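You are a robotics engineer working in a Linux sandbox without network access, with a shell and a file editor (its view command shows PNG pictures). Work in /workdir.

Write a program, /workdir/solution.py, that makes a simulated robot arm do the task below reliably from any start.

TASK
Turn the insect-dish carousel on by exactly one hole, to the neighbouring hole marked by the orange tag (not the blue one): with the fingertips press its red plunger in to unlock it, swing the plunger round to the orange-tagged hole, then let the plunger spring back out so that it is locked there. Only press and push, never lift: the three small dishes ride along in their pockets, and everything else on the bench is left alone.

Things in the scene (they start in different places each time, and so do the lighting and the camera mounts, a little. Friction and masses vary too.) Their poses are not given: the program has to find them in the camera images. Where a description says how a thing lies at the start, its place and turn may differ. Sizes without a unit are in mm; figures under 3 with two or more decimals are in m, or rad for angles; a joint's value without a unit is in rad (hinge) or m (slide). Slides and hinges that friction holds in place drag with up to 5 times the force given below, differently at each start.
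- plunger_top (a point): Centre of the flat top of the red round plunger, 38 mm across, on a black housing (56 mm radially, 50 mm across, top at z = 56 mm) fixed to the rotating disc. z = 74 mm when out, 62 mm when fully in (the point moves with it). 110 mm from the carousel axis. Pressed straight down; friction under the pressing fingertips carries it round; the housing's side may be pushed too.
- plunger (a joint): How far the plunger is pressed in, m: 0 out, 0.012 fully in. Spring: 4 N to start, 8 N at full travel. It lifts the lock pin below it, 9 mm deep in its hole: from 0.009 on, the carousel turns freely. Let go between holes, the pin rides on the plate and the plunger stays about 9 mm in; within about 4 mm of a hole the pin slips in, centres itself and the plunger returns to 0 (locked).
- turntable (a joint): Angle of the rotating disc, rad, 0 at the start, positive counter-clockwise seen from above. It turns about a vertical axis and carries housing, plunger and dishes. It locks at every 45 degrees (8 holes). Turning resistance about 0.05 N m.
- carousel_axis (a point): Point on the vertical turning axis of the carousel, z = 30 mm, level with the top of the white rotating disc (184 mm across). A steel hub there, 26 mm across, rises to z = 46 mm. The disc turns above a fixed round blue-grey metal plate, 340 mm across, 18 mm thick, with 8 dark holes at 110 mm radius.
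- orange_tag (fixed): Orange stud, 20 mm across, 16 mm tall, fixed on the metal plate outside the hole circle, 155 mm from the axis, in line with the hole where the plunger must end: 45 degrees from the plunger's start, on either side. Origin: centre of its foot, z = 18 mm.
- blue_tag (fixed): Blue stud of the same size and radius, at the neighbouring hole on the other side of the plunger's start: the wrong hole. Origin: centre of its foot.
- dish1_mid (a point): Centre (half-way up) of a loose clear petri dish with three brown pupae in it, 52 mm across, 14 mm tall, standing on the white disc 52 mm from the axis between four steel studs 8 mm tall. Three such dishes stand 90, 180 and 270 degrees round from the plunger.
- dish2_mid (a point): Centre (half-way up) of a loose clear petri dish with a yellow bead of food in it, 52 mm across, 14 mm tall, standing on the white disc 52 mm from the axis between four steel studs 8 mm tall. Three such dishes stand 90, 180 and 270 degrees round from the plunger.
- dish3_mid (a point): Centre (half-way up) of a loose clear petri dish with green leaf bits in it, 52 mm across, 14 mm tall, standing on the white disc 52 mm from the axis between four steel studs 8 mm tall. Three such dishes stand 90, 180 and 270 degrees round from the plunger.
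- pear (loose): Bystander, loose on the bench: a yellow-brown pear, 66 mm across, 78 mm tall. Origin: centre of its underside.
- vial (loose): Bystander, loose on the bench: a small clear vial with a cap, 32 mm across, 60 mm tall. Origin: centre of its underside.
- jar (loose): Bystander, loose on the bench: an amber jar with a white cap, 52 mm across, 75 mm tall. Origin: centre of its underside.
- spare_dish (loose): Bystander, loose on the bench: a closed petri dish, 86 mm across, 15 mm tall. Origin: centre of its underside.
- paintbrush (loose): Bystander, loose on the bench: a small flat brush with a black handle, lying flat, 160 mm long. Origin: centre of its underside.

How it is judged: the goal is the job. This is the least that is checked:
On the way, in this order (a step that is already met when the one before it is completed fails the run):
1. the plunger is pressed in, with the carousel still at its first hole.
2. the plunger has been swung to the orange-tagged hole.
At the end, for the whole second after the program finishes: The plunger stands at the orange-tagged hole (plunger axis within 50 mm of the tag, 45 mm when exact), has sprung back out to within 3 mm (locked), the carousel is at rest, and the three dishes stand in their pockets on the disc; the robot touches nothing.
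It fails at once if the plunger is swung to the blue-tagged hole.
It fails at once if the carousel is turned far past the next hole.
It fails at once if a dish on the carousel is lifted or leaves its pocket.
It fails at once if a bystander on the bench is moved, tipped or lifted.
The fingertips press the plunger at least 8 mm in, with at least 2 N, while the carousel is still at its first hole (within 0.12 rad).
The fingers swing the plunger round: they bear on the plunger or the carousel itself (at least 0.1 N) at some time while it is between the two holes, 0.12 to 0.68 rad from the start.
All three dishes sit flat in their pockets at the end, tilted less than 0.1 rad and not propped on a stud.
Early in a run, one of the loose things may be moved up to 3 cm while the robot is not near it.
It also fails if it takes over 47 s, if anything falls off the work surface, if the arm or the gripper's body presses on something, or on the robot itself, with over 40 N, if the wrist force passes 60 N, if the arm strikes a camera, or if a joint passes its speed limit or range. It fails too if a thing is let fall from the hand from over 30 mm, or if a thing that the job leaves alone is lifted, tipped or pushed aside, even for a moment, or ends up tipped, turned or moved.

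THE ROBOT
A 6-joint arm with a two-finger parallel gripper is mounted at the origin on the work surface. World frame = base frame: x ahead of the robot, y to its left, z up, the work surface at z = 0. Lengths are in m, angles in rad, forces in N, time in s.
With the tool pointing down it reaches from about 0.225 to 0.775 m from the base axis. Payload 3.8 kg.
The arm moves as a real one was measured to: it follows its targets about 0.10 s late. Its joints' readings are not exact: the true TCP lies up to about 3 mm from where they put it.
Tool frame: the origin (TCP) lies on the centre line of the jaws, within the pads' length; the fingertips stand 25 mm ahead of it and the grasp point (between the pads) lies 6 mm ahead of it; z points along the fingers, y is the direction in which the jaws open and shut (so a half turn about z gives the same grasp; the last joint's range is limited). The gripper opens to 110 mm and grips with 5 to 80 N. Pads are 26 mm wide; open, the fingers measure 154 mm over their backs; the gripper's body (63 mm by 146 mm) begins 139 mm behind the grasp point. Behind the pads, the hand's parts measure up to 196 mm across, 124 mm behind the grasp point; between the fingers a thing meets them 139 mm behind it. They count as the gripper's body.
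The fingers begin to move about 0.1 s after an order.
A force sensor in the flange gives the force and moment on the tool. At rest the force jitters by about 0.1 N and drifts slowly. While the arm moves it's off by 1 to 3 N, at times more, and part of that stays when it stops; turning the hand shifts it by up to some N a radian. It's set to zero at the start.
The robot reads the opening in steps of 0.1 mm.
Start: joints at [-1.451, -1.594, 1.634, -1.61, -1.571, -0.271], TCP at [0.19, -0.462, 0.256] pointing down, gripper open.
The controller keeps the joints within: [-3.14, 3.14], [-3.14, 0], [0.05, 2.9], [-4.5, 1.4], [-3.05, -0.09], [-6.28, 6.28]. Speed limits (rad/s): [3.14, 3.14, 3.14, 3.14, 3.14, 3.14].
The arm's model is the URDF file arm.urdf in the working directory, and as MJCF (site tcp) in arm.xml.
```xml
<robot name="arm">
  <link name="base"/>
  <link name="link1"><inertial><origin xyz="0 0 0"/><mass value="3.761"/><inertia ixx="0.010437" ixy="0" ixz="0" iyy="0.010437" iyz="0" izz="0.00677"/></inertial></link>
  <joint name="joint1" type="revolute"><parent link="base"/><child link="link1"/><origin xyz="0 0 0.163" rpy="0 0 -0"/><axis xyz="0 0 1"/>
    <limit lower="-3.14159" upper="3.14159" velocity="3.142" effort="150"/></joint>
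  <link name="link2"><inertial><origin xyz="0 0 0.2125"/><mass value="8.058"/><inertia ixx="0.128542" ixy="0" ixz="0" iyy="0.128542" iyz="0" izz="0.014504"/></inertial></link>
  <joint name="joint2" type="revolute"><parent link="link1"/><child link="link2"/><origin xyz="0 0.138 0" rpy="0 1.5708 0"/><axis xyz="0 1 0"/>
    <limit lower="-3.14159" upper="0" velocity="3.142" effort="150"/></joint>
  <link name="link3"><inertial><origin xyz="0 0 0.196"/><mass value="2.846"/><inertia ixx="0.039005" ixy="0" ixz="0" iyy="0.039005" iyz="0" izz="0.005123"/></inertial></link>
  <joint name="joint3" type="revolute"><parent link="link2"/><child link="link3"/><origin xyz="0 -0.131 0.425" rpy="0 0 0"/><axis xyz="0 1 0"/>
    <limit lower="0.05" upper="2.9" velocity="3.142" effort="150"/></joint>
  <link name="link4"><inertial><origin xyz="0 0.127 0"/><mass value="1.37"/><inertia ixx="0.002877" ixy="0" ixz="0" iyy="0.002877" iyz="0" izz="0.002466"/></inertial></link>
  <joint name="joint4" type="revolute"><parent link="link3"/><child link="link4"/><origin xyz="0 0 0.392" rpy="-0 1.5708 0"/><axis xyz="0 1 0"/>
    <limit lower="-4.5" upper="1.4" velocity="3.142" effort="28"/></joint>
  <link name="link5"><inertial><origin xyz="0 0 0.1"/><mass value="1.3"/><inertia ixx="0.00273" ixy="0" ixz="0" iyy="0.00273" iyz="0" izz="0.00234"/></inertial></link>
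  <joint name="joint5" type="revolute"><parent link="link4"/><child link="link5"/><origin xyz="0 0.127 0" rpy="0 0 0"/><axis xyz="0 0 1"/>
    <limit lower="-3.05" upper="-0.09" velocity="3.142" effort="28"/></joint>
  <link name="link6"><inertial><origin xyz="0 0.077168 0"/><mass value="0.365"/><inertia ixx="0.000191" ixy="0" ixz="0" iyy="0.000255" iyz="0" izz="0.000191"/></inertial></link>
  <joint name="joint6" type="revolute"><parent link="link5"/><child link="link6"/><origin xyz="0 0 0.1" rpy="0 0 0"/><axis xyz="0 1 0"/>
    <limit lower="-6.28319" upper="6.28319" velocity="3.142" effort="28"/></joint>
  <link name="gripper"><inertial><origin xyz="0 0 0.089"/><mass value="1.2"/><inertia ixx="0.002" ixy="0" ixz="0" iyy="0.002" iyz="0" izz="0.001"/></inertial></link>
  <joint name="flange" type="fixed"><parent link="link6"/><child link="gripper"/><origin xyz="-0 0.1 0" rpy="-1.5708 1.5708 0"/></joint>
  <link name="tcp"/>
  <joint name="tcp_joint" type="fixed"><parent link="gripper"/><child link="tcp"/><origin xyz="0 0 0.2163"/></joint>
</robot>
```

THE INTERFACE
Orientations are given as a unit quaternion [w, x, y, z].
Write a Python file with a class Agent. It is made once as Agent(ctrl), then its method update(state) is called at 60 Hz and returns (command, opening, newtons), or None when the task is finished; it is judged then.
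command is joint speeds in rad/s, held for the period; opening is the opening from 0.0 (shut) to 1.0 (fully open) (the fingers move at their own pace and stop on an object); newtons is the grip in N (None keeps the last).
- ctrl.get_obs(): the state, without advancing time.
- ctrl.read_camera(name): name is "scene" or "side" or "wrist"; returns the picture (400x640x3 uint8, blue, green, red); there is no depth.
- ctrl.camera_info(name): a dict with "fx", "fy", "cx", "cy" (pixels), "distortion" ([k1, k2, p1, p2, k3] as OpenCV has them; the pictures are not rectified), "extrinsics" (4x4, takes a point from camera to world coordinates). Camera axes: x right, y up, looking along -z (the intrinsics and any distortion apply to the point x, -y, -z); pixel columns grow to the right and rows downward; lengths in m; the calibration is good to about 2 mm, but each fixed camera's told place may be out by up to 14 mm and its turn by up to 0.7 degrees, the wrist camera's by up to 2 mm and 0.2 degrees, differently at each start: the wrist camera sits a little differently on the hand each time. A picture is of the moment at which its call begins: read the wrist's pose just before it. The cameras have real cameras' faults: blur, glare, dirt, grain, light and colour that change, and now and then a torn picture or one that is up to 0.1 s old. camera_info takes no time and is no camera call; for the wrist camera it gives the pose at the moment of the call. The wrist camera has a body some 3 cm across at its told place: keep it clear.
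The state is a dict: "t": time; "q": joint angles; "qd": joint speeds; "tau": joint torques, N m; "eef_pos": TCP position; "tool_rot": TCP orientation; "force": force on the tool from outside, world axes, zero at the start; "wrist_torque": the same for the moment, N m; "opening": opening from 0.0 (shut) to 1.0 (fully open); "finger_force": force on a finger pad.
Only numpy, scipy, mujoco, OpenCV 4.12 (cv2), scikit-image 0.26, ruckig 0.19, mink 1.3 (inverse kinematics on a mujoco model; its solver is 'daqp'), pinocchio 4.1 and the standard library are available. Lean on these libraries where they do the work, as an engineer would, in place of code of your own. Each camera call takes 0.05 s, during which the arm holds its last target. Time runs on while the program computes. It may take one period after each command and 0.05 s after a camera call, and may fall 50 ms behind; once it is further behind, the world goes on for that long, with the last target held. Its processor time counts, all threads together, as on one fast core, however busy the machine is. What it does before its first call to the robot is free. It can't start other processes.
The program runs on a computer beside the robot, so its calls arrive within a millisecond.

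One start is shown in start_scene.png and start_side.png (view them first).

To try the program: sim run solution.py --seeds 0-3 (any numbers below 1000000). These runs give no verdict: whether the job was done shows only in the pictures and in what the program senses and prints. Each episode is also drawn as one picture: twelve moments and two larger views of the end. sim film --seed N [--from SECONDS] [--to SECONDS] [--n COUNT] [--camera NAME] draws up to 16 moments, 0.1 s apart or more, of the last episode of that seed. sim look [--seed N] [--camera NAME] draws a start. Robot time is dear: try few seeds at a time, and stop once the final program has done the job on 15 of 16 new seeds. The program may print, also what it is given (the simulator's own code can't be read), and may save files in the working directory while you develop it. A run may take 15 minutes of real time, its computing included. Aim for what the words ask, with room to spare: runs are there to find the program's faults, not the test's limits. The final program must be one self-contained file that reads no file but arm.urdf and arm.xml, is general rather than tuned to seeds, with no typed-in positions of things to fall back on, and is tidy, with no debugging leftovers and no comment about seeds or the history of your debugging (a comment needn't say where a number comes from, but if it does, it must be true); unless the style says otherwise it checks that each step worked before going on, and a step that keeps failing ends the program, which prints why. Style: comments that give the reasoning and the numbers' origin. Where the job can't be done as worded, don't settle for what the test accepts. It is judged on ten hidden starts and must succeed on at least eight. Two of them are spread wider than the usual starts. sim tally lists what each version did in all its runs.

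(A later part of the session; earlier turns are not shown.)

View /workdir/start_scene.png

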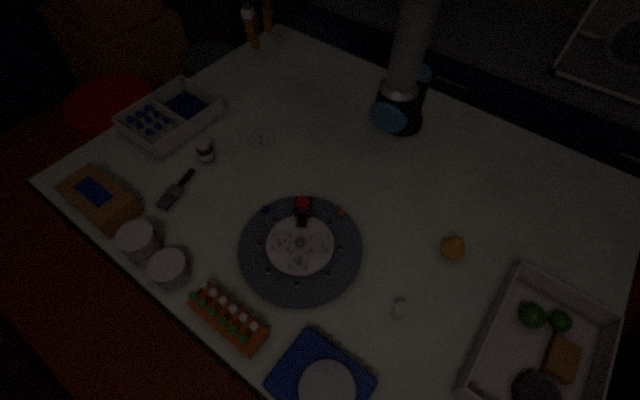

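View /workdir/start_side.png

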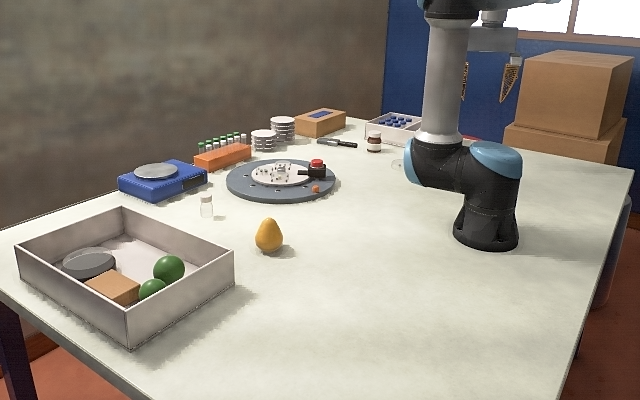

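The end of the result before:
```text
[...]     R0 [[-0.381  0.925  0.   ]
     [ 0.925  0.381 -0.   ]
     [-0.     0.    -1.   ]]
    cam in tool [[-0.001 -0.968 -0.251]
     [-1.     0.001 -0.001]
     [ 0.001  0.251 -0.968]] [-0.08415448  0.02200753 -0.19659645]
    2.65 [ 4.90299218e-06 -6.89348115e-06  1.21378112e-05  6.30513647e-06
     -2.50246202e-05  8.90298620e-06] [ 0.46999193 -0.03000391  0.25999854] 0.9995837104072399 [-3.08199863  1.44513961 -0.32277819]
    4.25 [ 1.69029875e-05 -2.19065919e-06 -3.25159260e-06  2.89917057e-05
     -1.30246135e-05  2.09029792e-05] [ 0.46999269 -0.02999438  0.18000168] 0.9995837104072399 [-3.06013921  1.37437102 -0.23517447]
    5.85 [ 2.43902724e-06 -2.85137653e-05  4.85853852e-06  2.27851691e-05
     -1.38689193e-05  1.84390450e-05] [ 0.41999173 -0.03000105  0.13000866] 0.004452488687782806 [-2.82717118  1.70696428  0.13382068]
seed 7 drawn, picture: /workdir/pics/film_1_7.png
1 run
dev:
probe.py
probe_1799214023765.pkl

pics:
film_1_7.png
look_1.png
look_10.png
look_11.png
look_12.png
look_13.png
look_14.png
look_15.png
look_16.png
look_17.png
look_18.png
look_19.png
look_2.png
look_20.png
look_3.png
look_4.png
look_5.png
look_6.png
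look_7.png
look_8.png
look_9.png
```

```bash
cd /workdir; python3 -c "
import pickle,glob,cv2,numpy as np
sh,log=pickle.load(open(glob.glob('dev/probe_*.pkl')[0],'rb'))
im=[s[3] for s in sh]
cv2.imwrite('/tmp/a.png',np.vstack([np.hstack([im[7],im[9]]),np.hstack([im[11],im[13]])]))
cv2.imwrite('/tmp/b.png',cv2.resize(im[11],None,fx=2.5,fy=2.5,interpolation=cv2.INTER_CUBIC))
for st,q in log[::10]: print(round(st['t'],2),(st['q']-q).round(4),st['force'].round(2),round(st['opening'],3))
"
```

View /tmp/a.png

View /tmp/b.png

View /workdir/pics/film_1_7.png

```text
0.0 [-0.  0. -0. -0. -0.  0.] [0. 0. 0.] 1.0
0.52 [-0.0084  0.0006 -0.0005 -0.0001 -0.0001  0.0004] [-0.65  0.06  0.31] 1.0
0.68 [-0.0355  0.0024 -0.0019 -0.0005 -0.0002  0.0016] [-2.41 -0.43 -0.54] 1.0
0.85 [-0.0699  0.0047 -0.0036 -0.001  -0.0002  0.0032] [-1.91 -0.82 -0.11] 1.0
1.02 [-0.1004  0.0068 -0.0052 -0.0014 -0.0002  0.0046] [-2.16 -1.49  0.33] 1.0
1.18 [-1.193e-01  8.000e-03 -6.200e-03 -1.700e-03 -1.000e-04  5.600e-03] [-0.54 -0.8  -0.17] 1.0
1.35 [-0.1226  0.0082 -0.0064 -0.0017  0.      0.0057] [-1.6   0.06 -0.19] 1.0
1.52 [-1.094e-01  7.200e-03 -5.700e-03 -1.500e-03  1.000e-04  5.100e-03] [0.02 1.84 1.32] 1.0
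1.68 [-0.0827  0.0054 -0.0043 -0.0011  0.0002  0.0039] [-1.7   1.65  0.09] 1.0
1.85 [-0.0486  0.0031 -0.0025 -0.0006  0.0002  0.0023] [-3.4   1.93  0.02] 1.0
2.02 [-0.0171  0.001  -0.0009 -0.0002  0.0002  0.0008] [-1.9   2.59  0.41] 1.0
2.18 [-0.0013  0.     -0.0001  0.      0.0001  0.0001] [-3.04  1.95 -0.76] 1.0
2.35 [ 0. -0.  0.  0. -0.  0.] [-3.06  1.37 -0.38] 1.0
2.52 [ 0.  0. -0.  0. -0.  0.] [-3.12  1.46 -0.28] 1.0
2.78 [-0.     -0.     -0.0002  0.0002 -0.      0.    ] [-3.35  1.52 -0.23] 1.0
2.95 [ 0.     -0.0015 -0.0103  0.0114 -0.      0.    ] [-2.84  1.45  0.64] 1.0
3.12 [ 0.     -0.0039 -0.0276  0.0309 -0.      0.    ] [-2.36  0.92  0.65] 1.0
3.28 [-0.     -0.005  -0.0365  0.0411 -0.      0.    ] [-2.29  1.37  0.73] 1.0
3.45 [ 0.     -0.004  -0.0303  0.0345 -0.      0.    ] [-2.78  1.46  0.74] 1.0
3.62 [-0.     -0.0017 -0.0134  0.0157 -0.      0.    ] [-3.15  1.83 -0.6 ] 1.0
3.78 [ 0.     -0.0001 -0.0013  0.0018 -0.      0.    ] [-3.26  1.26 -0.59] 1.0
3.95 [-0.      0.     -0.      0.0001 -0.      0.    ] [-3.08  1.45 -0.2 ] 1.0
4.12 [-0.  0. -0.  0.  0.  0.] [-2.98  1.38 -0.22] 1.0
4.38 [ 0.      0.0001 -0.0003  0.0002 -0.      0.0001] [-3.04  1.45 -0.2 ] 1.0
4.55 [ 0.0023  0.0051 -0.0119  0.0066 -0.      0.0024] [-2.46  1.72  0.59] 0.765
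4.72 [ 0.0064  0.0137 -0.0319  0.0179  0.      0.0064] [-2.18  1.63  1.11] 0.154
4.88 [ 0.0085  0.0181 -0.0422  0.024  -0.      0.0085] [-2.83  1.29  0.34] 0.004
5.05 [ 0.0071  0.0151 -0.0351  0.0201 -0.      0.0071] [-3.26  1.7  -0.21] 0.004
5.22 [ 0.0032  0.0067 -0.0156  0.0092 -0.      0.0032] [-3.37  1.1  -0.23] 0.004
5.38 [ 0.0003  0.0006 -0.0015  0.0011 -0.      0.0004] [-3.08  1.54 -0.27] 0.004
5.55 [ 0.      0.     -0.      0.0001  0.      0.    ] [-2.7   1.77  0.07] 0.004
5.72 [-0.  0.  0.  0. -0.  0.] [-2.69  1.71  0.03] 0.004
```

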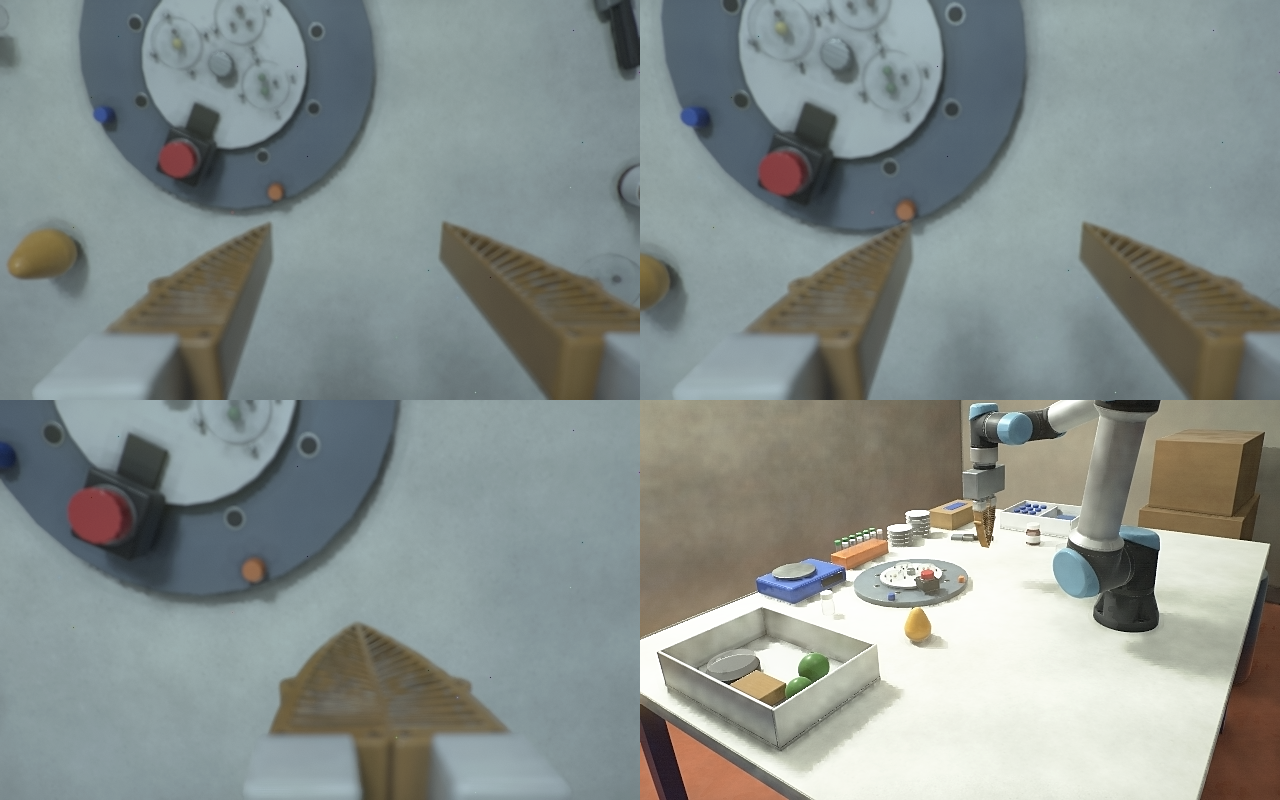

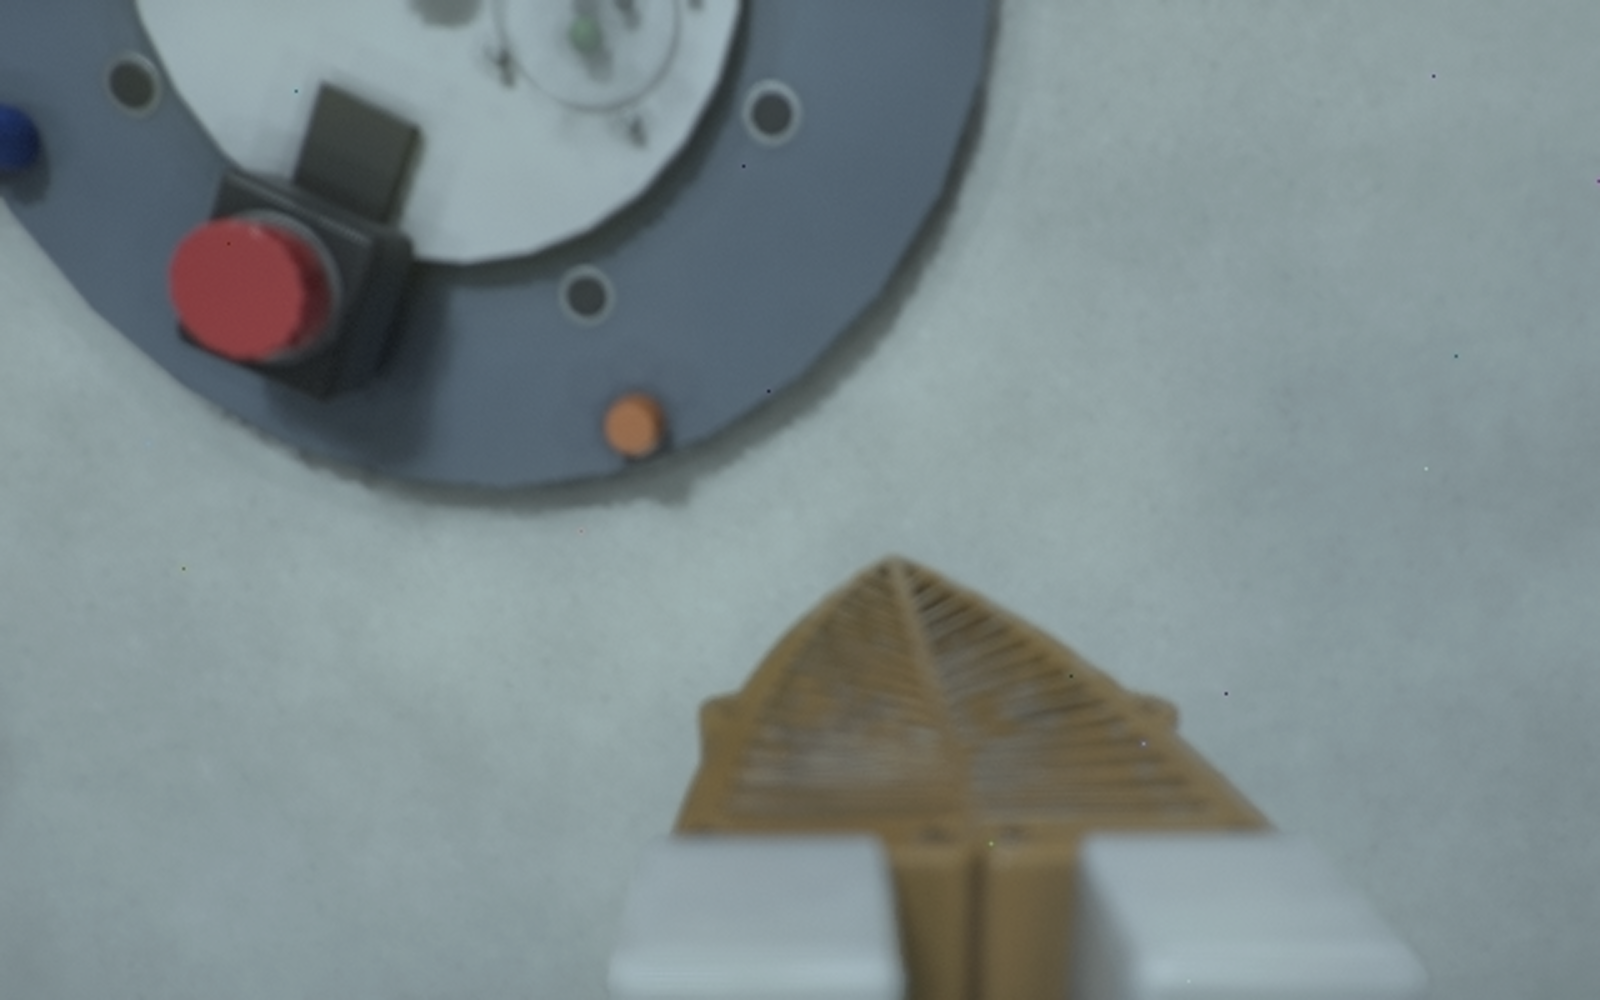

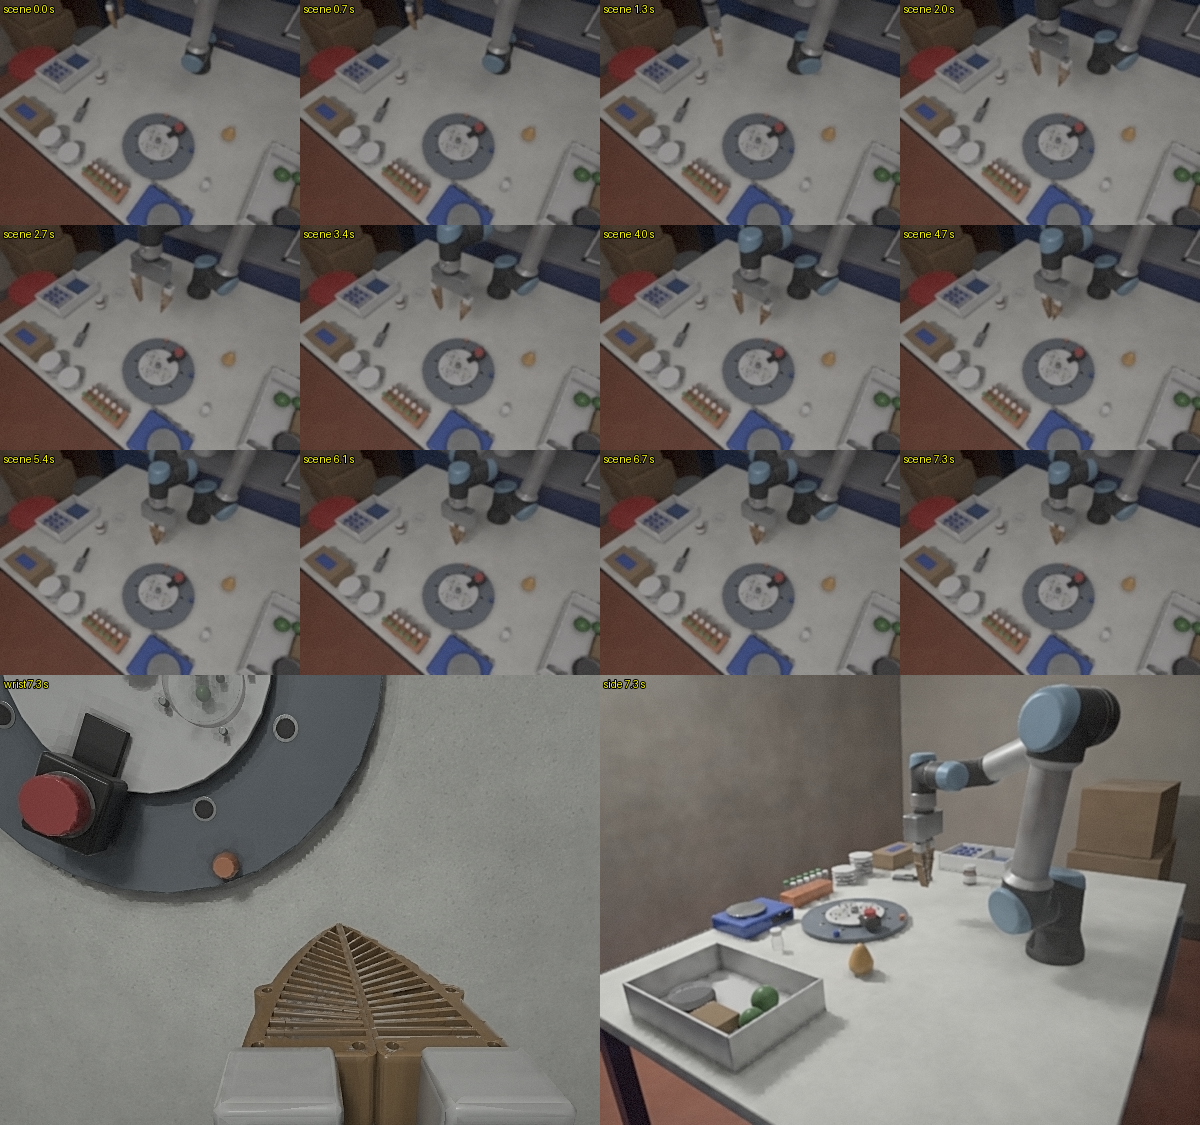

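```bash
cd /workdir; cat > dev/t0.py <<'EOF'
import pickle,glob,cv2,numpy as np
sh,log=pickle.load(open(glob.glob('dev/probe_*.pkl')[0],'rb'))
def proj(i,P):
    E=np.array(i['extrinsics']); c=(P.reshape(-1,3)-E[:3,3])@E[:3,:3]*[1,-1,-1]
    K=np.array([[i['fx'],0,i['cx']],[0,i['fy'],i['cy']],[0,0,1]])
    return cv2.projectPoints(c,np.zeros(3),np.zeros(3),K,np.array(i['distortion']))[0].reshape(P.shape[:-1]+(2,))
def top(s,c,h,cell,z):
    a=np.arange(-h,h,cell); X,Y=np.meshgrid(c[0]+a,c[1]+a)
    uv=proj(s[1],np.dstack([X,Y,X*0+z])).astype('f4'); return cv2.remap(s[3],uv,None,cv2.INTER_CUBIC)
c=(.55,.09)
cv2.imwrite('/tmp/a.png',np.vstack([np.hstack([top(sh[7],c,.2,.0005,.018),top(sh[9],c,.2,.0005,.018)]),np.hstack([top(sh[0],(.4,0),.8,.002,.024)*2,top(sh[4],(.4,0),.8,.002,.024)])]))
EOF
python3 dev/t0.py
```

View /tmp/a.png

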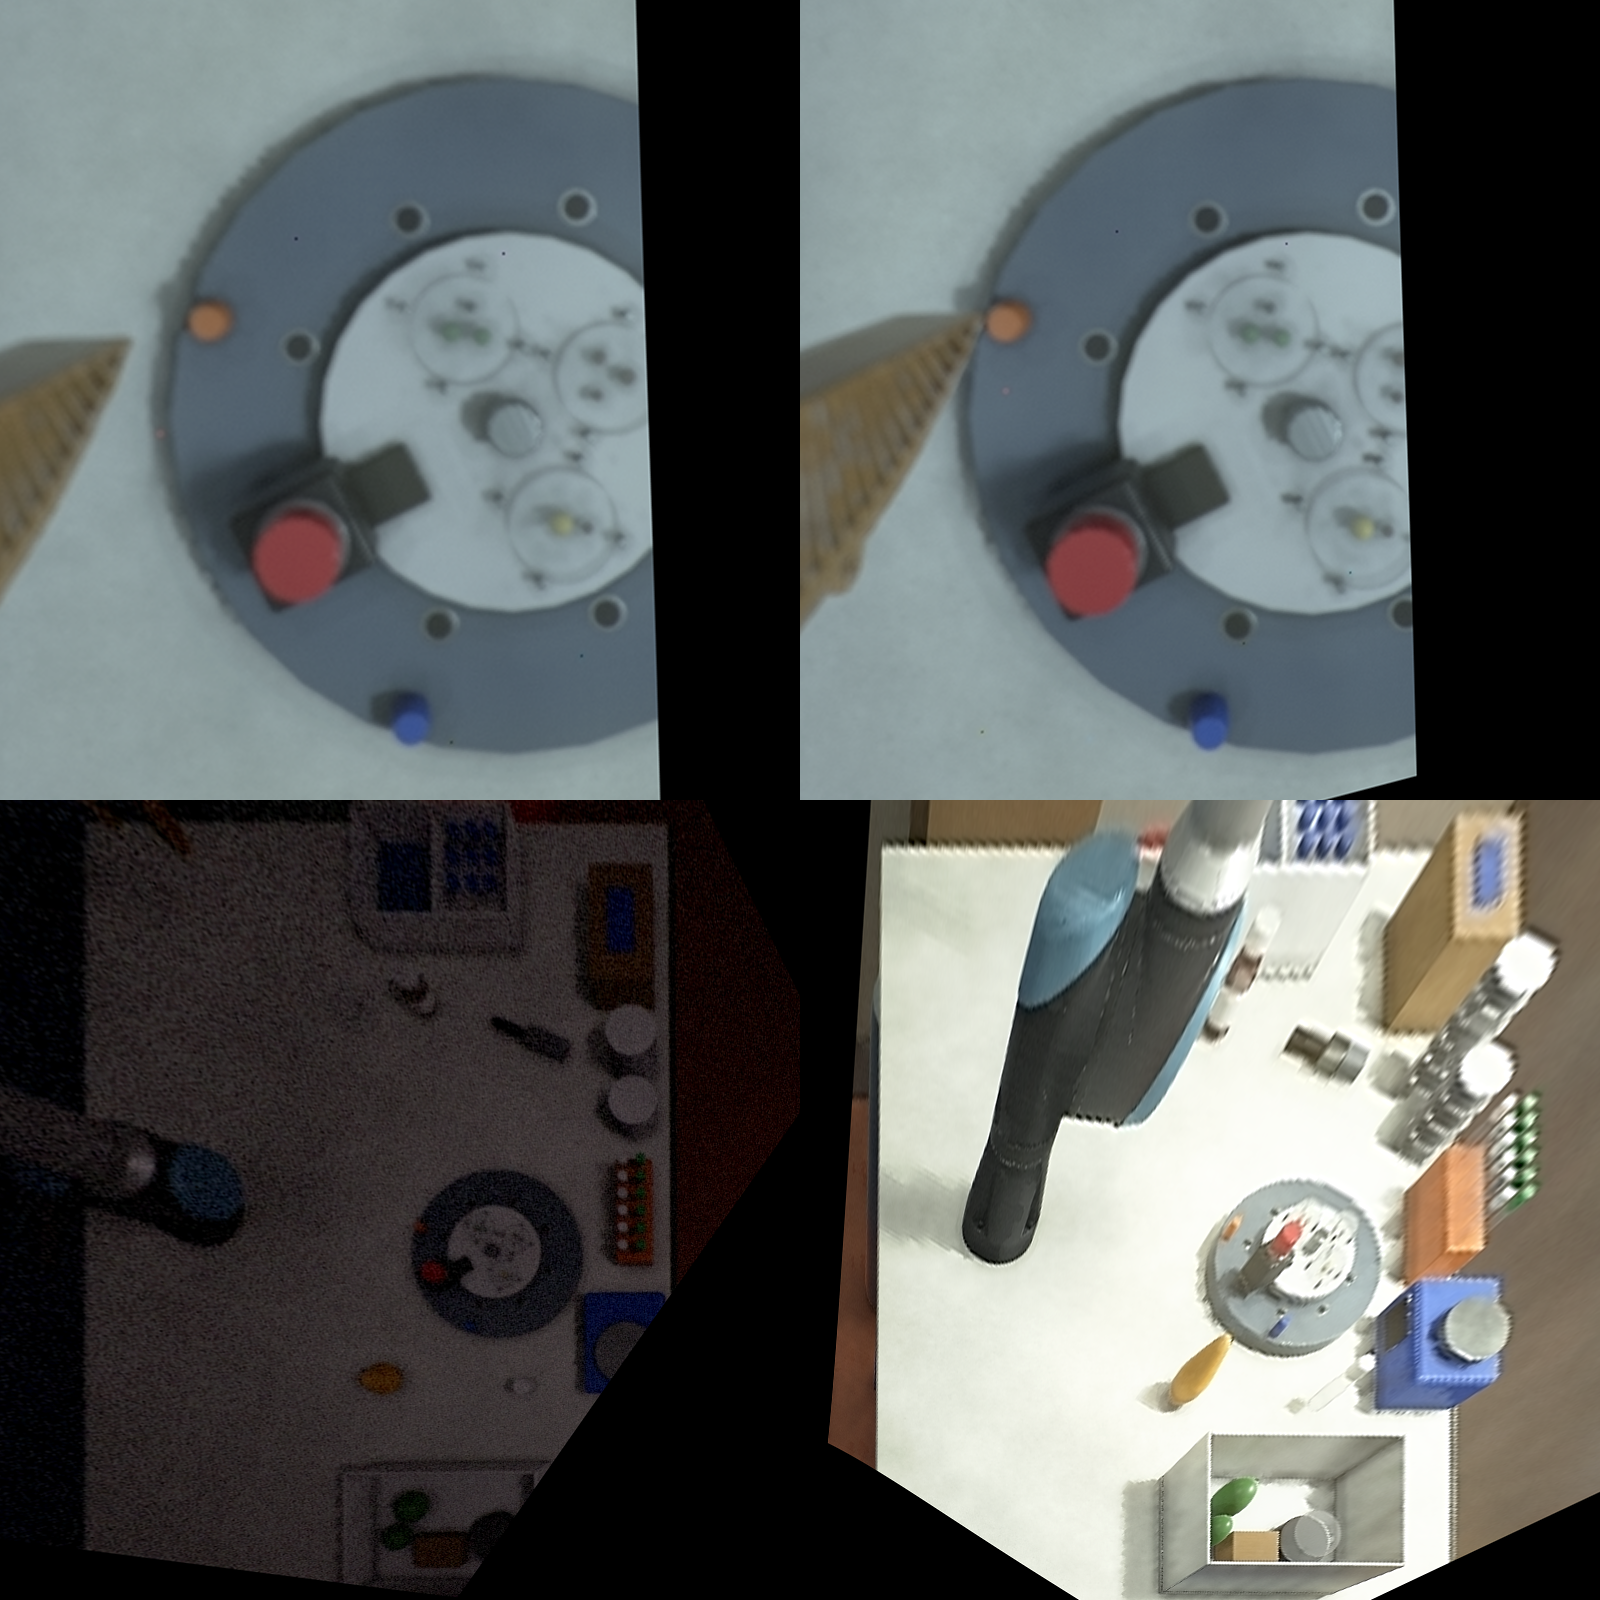

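```bash
cd /workdir; cat > solution.py <<'EOF'
"""Index the insect-dish carousel by one hole, to the orange tag.

1. A fixed camera finds the carousel roughly, as a dark ring on the bench.
2. The wrist camera fits the circle of holes and tells plunger and tags by colour.
3. The shut fingertips press the plunger to its stop, and the hand turns about the
   carousel's axis as if it were part of the disc, so that nothing has to slide.
4. The hand eases off. The force sensor tells whether the plunger followed it up (locked)
   and the wrist camera whether it is at the right hole; if not, the rest is swung anew.
"""
from collections import deque, namedtuple

import cv2
import mink
import mujoco
import numpy as np
from ruckig import InputParameter, Ruckig, Trajectory
from scipy.optimize import least_squares
from scipy.spatial.transform import Rotation

DT = 1 / 60

# The carousel and the hand, from the task description (m, rad).
PITCH = np.pi / 4
PLATE_R, PLATE_Z = 0.170, 0.018
DISC_R, DISC_Z = 0.092, 0.030
HOLE_CIRCLE_R = 0.110
TAG_CIRCLE_R, TAG_TOP_Z = 0.155, 0.034
PLUNGER_R, PLUNGER_OUT_Z, STROKE, UNLOCK_DEPTH = 0.019, 0.074, 0.012, 0.009
TIP_AHEAD = 0.025
REACH = 0.775
TIME_LIMIT = 47.0

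# A hole's dark middle and its light rim, measured in wrist pictures.
HOLE_R, HOLE_RIM_R = 0.0063, 0.009

VIEW_Z = 0.30        # TCP height at which the whole hole circle fits above the fingers' image
HOVER = 0.012        # tips over the plunger: twice the arm's 3 mm plus the camera's 3 mm
TOUCH_FORCE = 2.5    # below the spring's 4 N preload, above the sensor's error when slow
PRESS_FORCE = 13.0   # the spring's 8 N, the sensor's 3 N error in motion, and 2 N to spare
ABORT_FORCE = 35.0   # well short of the 60 N allowed at the wrist
SETTLE = 0.3         # three times the arm's lag, and longer than a picture can be stale


class StepFailed(Exception):
    """A step did not work; the message says why."""


def radial(angle):
    """Horizontal unit vector(s) at the given bearing(s)."""
    return np.stack([np.cos(angle), np.sin(angle), np.zeros_like(angle)], axis=-1)


def wrap(angle):
    return (angle + np.pi) % (2 * np.pi) - np.pi


# ---------------------------------------------------------------------------- seeing

# axis: on the plate's top; phase: the bearing of one of the holes.
Plate = namedtuple("Plate", "axis phase")


class View:
    """A picture with its calibration, read in world coordinates."""

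    def __init__(self, image, info):
        self.image = image.astype(np.float32)
        self.pose = np.array(info["extrinsics"])
        self.matrix = np.array([[info["fx"], 0, info["cx"]], [0, info["fy"], info["cy"]], [0, 0, 1]])
        self.distortion = np.array(info["distortion"], float)

    def from_above(self, centre, half, cell):
        """The level square round `centre` as a map (columns x, rows y), and its cells' places."""
        n = round(half / cell)
        x, y = np.meshgrid(*[np.arange(-n, n + 1) * cell] * 2)
        # A plane maps to the ideal camera by a homography, whose inverse OpenCV takes
        # in the place of a rectifying rotation.
        to_camera = np.diag([1.0, -1, -1]) @ self.pose[:3, :3].T
        corner = centre - [n * cell, n * cell, 0] - self.pose[:3, 3]
        homography = to_camera @ np.column_stack([[cell, 0, 0], [0, cell, 0], corner])
        u, v = cv2.initUndistortRectifyMap(self.matrix, self.distortion, np.linalg.inv(homography),
                                           np.eye(3), x.shape, cv2.CV_32FC1)
        picture = cv2.remap(self.image, u, v, cv2.INTER_LINEAR, borderMode=cv2.BORDER_REPLICATE)
        return picture, centre + np.dstack([x, y, np.zeros_like(x)])

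    def colour(self, point, half):
        """Log of the median blue, green and red round a point: differences ignore the exposure."""
        patch, _ = self.from_above(point, half, half / 4)
        return np.log(np.median(patch.reshape(-1, 3), axis=0) + 3)


def match_rings(view, centre, half, cell, rings):
    """Correlation map of a round pattern, given as (outer radius, brightness) from inside out."""
    n = round(rings[-1][0] / cell)
    r = np.hypot(*np.mgrid[-n:n + 1, -n:n + 1]) * cell
    template = np.select([r < edge for edge, _ in rings], [level for _, level in rings], rings[-1][1])
    template = cv2.GaussianBlur(template.astype(np.float32), (0, 0), 1.0)
    picture, places = view.from_above(centre, half + n * cell, cell)
    grey = np.log(cv2.GaussianBlur(picture.mean(axis=2), (0, 0), 1.0) + 3)
    score = cv2.matchTemplate(grey, template, cv2.TM_CCOEFF_NORMED, mask=(r <= n * cell).astype(np.uint8))
    return np.nan_to_num(score, posinf=0, neginf=0), places[n:-n, n:-n]


def find_carousel(view, centre, half):
    """Rough axis of the white disc on the dark plate on the light bench, and how well it matches."""
    between = np.append(centre[:2], (PLATE_Z + DISC_Z) / 2)
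    score, places = match_rings(view, between, half, 0.005, [(DISC_R, 1), (PLATE_R, 0), (0.2, 1)])
    score[np.hypot(places[..., 0], places[..., 1]) > REACH + HOLE_CIRCLE_R] = 0
    best = np.unravel_index(score.argmax(), score.shape)
    return np.append(places[best][:2], PLATE_Z), score[best]


def hole_places(plate):
    return plate.axis + HOLE_CIRCLE_R * radial(plate.phase + PITCH * np.arange(8))


def fit_plate(view, guess):
    """Fit the eight-hole pattern in a wrist picture; `guess` is the axis to within 10 cm."""
    rough, _ = find_carousel(view, guess, 0.1)
    cell, slack = 0.001, 12   # the rough axis is good to about two of its 5 mm cells
    score, places = match_rings(view, rough, 0.135, cell, [(HOLE_R, 0), (HOLE_RIM_R, 1), (0.011, 0.4)])

    def index(point):
        return np.round((point - places[0, 0])[1::-1] / cell).astype(int)

    def around(array, point, n):
        row, col = index(point)
        return array[row - n:row + n + 1, col - n:col + n + 1]

    # All holes vote together for axis and phase, so that a hidden or false hole does no harm.
    tolerant = cv2.dilate(np.maximum(score, 0), np.ones((3, 3)))
    phases = np.arange(0, PITCH, 0.01)
    votes = np.array([sum(around(tolerant, hole, slack) for hole in hole_places(Plate(rough, phase)))
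                      for phase in phases])
    k, row, col = np.unravel_index(votes.argmax(), votes.shape)
    voted = Plate(around(places, rough, slack)[row, col], phases[k])

    which, seen = [], []
    for k, hole in enumerate(hole_places(voted)):
        local = around(score, hole, 5)
        if local.max() > 0.5:
            weight = np.maximum(local - 0.7 * local.max(), 0)
            which.append(k)
            seen.append(np.tensordot(weight, around(places, hole, 5), 2) / weight.sum())
    if len(seen) < 4:
        raise StepFailed(f"the wrist camera sees only {len(seen)} holes")

    # The plate's height is fitted too: it absorbs the error in the camera's told height.
    eye = view.pose[:3, 3]

    def misfit(p):
        rays = hole_places(Plate(p[:3], p[3]))[which] - eye
        return (eye + rays * (PLATE_Z - eye[2]) / rays[:, 2:] - seen)[:, :2].ravel()

    fit = least_squares(misfit, np.append(*voted), loss="soft_l1", f_scale=0.0005, gtol=1e-12)
    if np.median(np.abs(fit.fun)) > 0.001 or abs(fit.x[2] - PLATE_Z) > 0.015:
        raise StepFailed("the holes seen do not form the carousel's pattern")
    return Plate(fit.x[:3], fit.x[3])


def find_plunger(view, plate):
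    """Bearing of the red plunger from the axis, whether at a hole or between two."""
    top = plate.axis + [0, 0, PLUNGER_OUT_Z - PLATE_Z]
    cell = 0.001
    picture, places = view.from_above(top, HOLE_CIRCLE_R + 2 * PLUNGER_R, cell)
    offset = (places - top)[..., :2]
    picture = cv2.GaussianBlur(picture, (0, 0), 1.0) + 3
    redness = np.log(picture[..., 2] / picture[..., 1])
    # Only the plunger's own track is searched: that keeps the orange tag out.
    track = np.abs(np.linalg.norm(offset, axis=2) - HOLE_CIRCLE_R) < PLUNGER_R
    redness = np.where(track, redness - np.median(redness[track]), 0)
    broad = cv2.blur(redness, (round(PLUNGER_R / cell),) * 2)
    peak = np.unravel_index(broad.argmax(), broad.shape)
    blob = (redness > broad[peak] / 2) & (np.linalg.norm(offset - offset[peak], axis=2) < 2 * PLUNGER_R)
    share = blob.sum() * cell ** 2 / (np.pi * PLUNGER_R ** 2)
    if broad[peak] < 0.2 or not 0.6 < share < 1.6:
        raise StepFailed("the red plunger is not seen on its track")
    x, y = offset[blob].mean(axis=0)
    return np.arctan2(y, x)


def nearest_hole(plate, bearing):
    return plate.phase + PITCH * np.round((bearing - plate.phase) / PITCH)


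def orange_side(view, plate, start):
    """+1 if the orange tag is counter-clockwise of the hole at bearing `start`, else -1."""
    def warmth(bearing):
        tag = plate.axis + TAG_CIRCLE_R * radial(bearing) + [0, 0, TAG_TOP_Z - PLATE_Z]
        blue, _, red = view.colour(tag, 0.005)
        return red - blue

    # Comparing one tag with the other cancels the colour of the light.
    contrast = warmth(start + PITCH) - warmth(start - PITCH)
    if abs(contrast) < 0.5:
        raise StepFailed("the orange and the blue tag cannot be told apart")
    return int(np.sign(contrast))


# ---------------------------------------------------------------------------- moving

def hand_rotation(yaw):
    """Fingers down, tool x along `yaw`. The wrist camera sits on the opposite side."""
    return Rotation.from_euler("xz", [np.pi, yaw]).as_matrix()


def profile(start, goal, speed, acceleration):
    """The points, one a period, of a jerk-limited straight move from rest to rest."""
    start, goal = np.atleast_1d(start), np.atleast_1d(goal)
    length = np.abs(goal - start).max()
    if length < 1e-6:
        return
    request, trajectory = InputParameter(1), Trajectory(1)
    request.current_position, request.target_position = [0.0], [length]
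    request.max_velocity, request.max_acceleration = [speed], [acceleration]
    request.max_jerk = [8 * acceleration]
    Ruckig(1).calculate(request, trajectory)
    for t in np.arange(DT, trajectory.duration + DT, DT):
        yield start + (goal - start) * trajectory.at_time(min(t, trajectory.duration))[0][0] / length


class Agent:
    """The job is a generator, which yields the joint target for each period."""

    def __init__(self, ctrl):
        self.ctrl = ctrl
        model = mujoco.MjModel.from_xml_path("arm.xml")
        self.kinematics = mink.Configuration(model)
        self.tcp_task = mink.FrameTask("tcp", "site", position_cost=1.0, orientation_cost=1.0)
        self.limits = [mink.ConfigurationLimit(model)]
        self.state = self.q = None
        self.position = self.yaw = None   # the TCP's last target
        self.opening = 1.0
        self.forces = deque(maxlen=3)
        self.force_zero = np.zeros(3)
        self.job = self.run()

    def update(self, state):
        self.state = state
        self.forces.append(np.array(state["force"]))
        if self.q is None:
            self.q = np.array(state["q"])
        target = next(self.job, None)
        if target is None:
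            return None
        # The controller sums the speeds into its own target; self.q mirrors that sum.
        speeds, self.q = (target - self.q) / DT, target
        return speeds, self.opening, 20.0

    # -- primitives

    def solve(self, position, yaw):
        """Joint angles for a TCP pose, on the arm's present branch."""
        self.kinematics.update(self.q)
        self.tcp_task.set_target(mink.SE3.from_rotation_and_translation(
            mink.SO3.from_matrix(hand_rotation(yaw)), position))
        for _ in range(60):
            if np.abs(self.tcp_task.compute_error(self.kinematics)).max() < 1e-6:
                self.position, self.yaw = np.array(position), yaw
                return self.kinematics.q.copy()
            step = mink.solve_ik(self.kinematics, [self.tcp_task], 1.0, "daqp", 1e-8, limits=self.limits)
            self.kinematics.integrate_inplace(step / max(1.0, np.abs(step).max() / 0.2), 1.0)
        raise StepFailed(f"the arm cannot reach {np.round(position, 3)}")

    def wait(self, seconds):
        for _ in range(round(seconds / DT)):
            yield self.q

    def travel(self, position, yaw):
        """Joint-space move, for use high above the bench; under half the joints' speed limit."""
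        yield from profile(self.q, self.solve(position, yaw), 1.3, 3.0)

    def slide(self, position, speed):
        """Straight move of the TCP."""
        for point in profile(self.position, position, speed, 0.6):
            yield self.solve(point, self.yaw)

    def tare(self):
        """The sensor's zero shifts with every move and turn, so it is taken just before use."""
        yield from self.wait(SETTLE)
        self.force_zero = np.mean(self.forces, axis=0)

    def load(self):
        """Upward force on the fingertips; also guards against any excessive force."""
        force = np.mean(self.forces, axis=0) - self.force_zero
        if np.linalg.norm(force) > ABORT_FORCE:
            raise StepFailed(f"unexpected force of {np.linalg.norm(force):.0f} N on the hand")
        return force[2]

    def snap(self, camera, frames):
        """The median of several pictures, which removes torn ones and much of the grain."""
        info = self.ctrl.camera_info(camera)
        return View(np.median([self.ctrl.read_camera(camera) for _ in range(frames)], axis=0), info)

    # -- looking

    def locate_roughly(self):
        for camera in ("scene", "side"):
            # The square searched is the half of the arm's reach that lies over the bench.
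            axis, score = find_carousel(self.snap(camera, 3), np.array([REACH * 2 / 3, 0]), REACH * 2 / 3)
            if score > 0.5:
                return axis
        raise StepFailed("neither fixed camera sees the carousel")

    def inspect(self, axis, yaw, read):
        """Look down the axis with the fingers towards `yaw`; gives the plate and read(view, plate).

        From there the plunger's and the tags' heights displace them only radially in the
        picture, so their bearings are true. Further tries from other heights shift glare and dirt.
        """
        tool = Rotation.from_quat(self.state["tool_rot"], scalar_first=True)
        mount = tool.inv().apply(np.array(self.ctrl.camera_info("wrist")["extrinsics"])[:3, 3]
                                 - self.state["eef_pos"])
        self.opening = 1.0
        for height in (VIEW_Z, VIEW_Z - 0.05, VIEW_Z + 0.04):
            yield from self.travel(np.append((axis - hand_rotation(yaw) @ mount)[:2], height), yaw)
            yield from self.wait(SETTLE)
            view = self.snap("wrist", 3)
            try:
                plate = fit_plate(view, axis)
                return plate, read(view, plate)
            except StepFailed as error:
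                failure = error
        raise failure

    # -- working the plunger

    def descend_until(self, force, speed, floor):
        """Go down until the load reaches `force`; gives the TCP's height at that moment."""
        while self.load() < force:
            if self.position[2] < floor:
                raise StepFailed(f"the fingertips did not meet {force} N where the plunger should be")
            yield self.solve(self.position - [0, 0, speed * DT], self.yaw)
        return self.state["eef_pos"][2]

    def press(self, plate, bearing, travel):
        """Press the plunger to its stop, which should be `travel` below its top."""
        self.opening = 0.0
        top = PLUNGER_OUT_Z + TIP_AHEAD
        spot = (plate.axis + HOLE_CIRCLE_R * radial(bearing))[:2]
        yield from self.travel(np.append(spot, top + 0.08), bearing)
        yield from self.slide(np.append(spot, top + HOVER), 0.15)
        yield from self.tare()
        floor = top - STROKE - HOVER
        touch = yield from self.descend_until(TOUCH_FORCE, 0.012, floor)
        # Brisk over the spring, then creeping, since the arm runs on for 0.1 s after an order.
        yield from self.slide(np.append(spot, min(self.position[2], touch - travel + 0.002)), 0.015)
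        stop = yield from self.descend_until(PRESS_FORCE - 2, 0.002, floor)
        if touch - stop < travel - (STROKE - UNLOCK_DEPTH):
            raise StepFailed(f"the plunger went in by only {(touch - stop) * 1000:.1f} mm")

    def swing(self, axis_from, axis_to, goal):
        """Carry the pressed plunger round to the bearing `goal`.

        The axis as seen at the start's and at the goal's hand angle differ by the camera's
        mounting error, turned with the hand. Going from one to the other cancels that error.
        """
        start, stop_height = self.yaw, self.position[2]
        for (bearing,) in profile(start, goal, 0.3, 0.6):
            share = (bearing - start) / (goal - start)
            point = axis_from + share * (axis_to - axis_from) + HOLE_CIRCLE_R * radial(bearing)
            # Hold the pressing force, but never rise so far that the pin could drag.
            height = self.position[2] + 0.0002 * (self.load() - PRESS_FORCE) * DT
            point[2] = np.clip(height, stop_height - 0.003, stop_height + 0.001)
            yield self.solve(point, bearing)
        yield from self.wait(SETTLE)

    def release(self):
        """Let the plunger out; True if it follows the fingertips to within 3 mm of its top."""
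        stop = self.position
        yield from self.slide(stop + [0, 0, STROKE - 0.0025], 0.012)
        yield from self.wait(SETTLE)
        held = self.load()
        yield from self.slide(stop + [0, 0, STROKE + 0.005], 0.03)
        yield from self.wait(SETTLE)
        followed = held - self.load() > TOUCH_FORCE
        yield from self.slide(stop + [0, 0, 0.08], 0.15)
        return followed

    # -- the job

    def index_carousel(self):
        def read_task(view, plate):
            start = nearest_hole(plate, find_plunger(view, plate))
            return start, orange_side(view, plate, start)

        axis = self.locate_roughly()
        towards_base = np.arctan2(-axis[1], -axis[0])
        plate, (start, side) = yield from self.inspect(axis, towards_base, read_task)
        goal = start + side * PITCH
        goal_plate, _ = yield from self.inspect(plate.axis, goal, find_plunger)
        plate, (again, side_again) = yield from self.inspect(plate.axis, start, read_task)
        if abs(wrap(again - start)) > PITCH / 4 or side_again != side:
            raise StepFailed("two looks disagree about the plunger or the orange tag")
        print(f"axis at {np.round(plate.axis[:2], 3)}; plunger to go from "
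              f"{np.degrees(start):.1f} to {np.degrees(goal):.1f} degrees")

        bearing, travel = start, STROKE
        # An attempt takes up to 12 s, and none is begun that might run out of time.
        while self.state["t"] < TIME_LIMIT - 13:
            yield from self.press(plate, bearing, travel)
            yield from self.swing(plate.axis, goal_plate.axis, goal)
            locked = yield from self.release()
            plate, seen = yield from self.inspect(goal_plate.axis, goal, find_plunger)
            error = wrap(seen - nearest_hole(plate, goal))
            print(f"plunger {'locked' if locked else 'not locked'}, "
                  f"{error * HOLE_CIRCLE_R * 1000:.1f} mm from the orange-tagged hole")
            if locked and abs(error) < PITCH / 8:
                return
            goal_plate, bearing, travel = plate, goal + error, STROKE - UNLOCK_DEPTH
        raise StepFailed("the plunger did not lock at the orange-tagged hole in time")

    def run(self):
        try:
            yield from self.index_carousel()
            print("done")
        except StepFailed as error:
            print(f"stopped: {error}")
            if self.position is not None and self.position[2] < VIEW_Z / 2:
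                yield from self.slide(np.append(self.position[:2], VIEW_Z / 2), 0.05)
                yield from self.wait(SETTLE)
EOF
cat > dev/t1.py <<'EOF'
import sys; sys.path.insert(0,'.')
import pickle,glob,cv2,numpy as np,time
from solution import *
sh,log=pickle.load(open(glob.glob('dev/probe_*.pkl')[0],'rb'))
for k,rng in((0,range(3,12)),(4,range(12,21))):
  for im in [sh[k][3]]+[cv2.imread(f'pics/look_{i}.png') for i in rng]:
    t=time.process_time(); r=find_carousel(View(im,sh[k][1]),np.array([REACH*2/3,0]),REACH*2/3); print(k,r,round(time.process_time()-t,3))
for k in (7,8,9,10):
    t=time.process_time();v=View(sh[k][3],sh[k][1]); p=fit_plate(v,np.array([.58,.1,0.018])); b=find_plunger(v,p)
    print(p,b,nearest_hole(p,b),orange_side(v,p,nearest_hole(p,b)),time.process_time()-t)
EOF
python3 dev/t1.py
```

```text
0 (array([0.59166667, 0.105     , 0.018     ]), np.float32(0.88313025)) 0.035
0 (array([ 0.59666667, -0.035     ,  0.018     ]), np.float32(0.8130631)) 0.029
0 (array([ 0.53666667, -0.125     ,  0.018     ]), np.float32(0.77754664)) 0.028
0 (array([ 0.66666667, -0.12      ,  0.018     ]), np.float32(0.6908531)) 0.027
0 (array([0.56666667, 0.155     , 0.018     ]), np.float32(0.7551265)) 0.029
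0 (array([ 0.57166667, -0.06      ,  0.018     ]), np.float32(0.70798945)) 0.026
0 (array([0.59166667, 0.105     , 0.018     ]), np.float32(0.88313025)) 0.029
0 (array([0.63166667, 0.045     , 0.018     ]), np.float32(0.7130867)) 0.031
0 (array([0.62666667, 0.025     , 0.018     ]), np.float32(0.73775995)) 0.031
0 (array([ 0.58666667, -0.085     ,  0.018     ]), np.float32(0.6823)) 0.03
4 (array([0.49666667, 0.395     , 0.018     ]), np.float32(0.3094504)) 0.02
4 (array([0.56166667, 0.035     , 0.018     ]), np.float32(0.33412957)) 0.019
4 (array([0.49666667, 0.005     , 0.018     ]), np.float32(0.42433846)) 0.018
4 (array([ 0.64666667, -0.36      ,  0.018     ]), np.float32(0.401505)) 0.019
4 (array([ 0.87666667, -0.105     ,  0.018     ]), np.float32(0.3239106)) 0.018
4 (array([0.51166667, 0.095     , 0.018     ]), np.float32(0.39172655)) 0.019
4 (array([0.49666667, 0.395     , 0.018     ]), np.float32(0.29514396)) 0.019
4 (array([0.54166667, 0.13      , 0.018     ]), np.float32(0.5201772)) 0.019
4 (array([0.57666667, 0.105     , 0.018     ]), np.float32(0.49609277)) 0.02
4 (array([0.55166667, 0.03      , 0.018     ]), np.float32(0.4161949)) 0.025
Plate(axis=array([0.60343027, 0.09781099, 0.01912524]), phase=np.float64(0.31923771455083627)) 2.69309333303669 2.6754322047431813 1 0.08379469999999989
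Plate(axis=array([0.6034241 , 0.097813  , 0.01912536]), phase=np.float64(0.31935029570713547)) 2.692645650758291 2.67554478589948 1 0.08411706699999977
Plate(axis=array([0.60284548, 0.09775735, 0.01921136]), phase=np.float64(0.3196481484732361)) 2.6997399306908028 2.675842638665581 1 0.08098992800000016
Plate(axis=array([0.60280217, 0.09776227, 0.01918408]), phase=np.float64(0.319897799759517)) 2.6998383517390443 2.6760922899518618 1 0.08411120900000002
```

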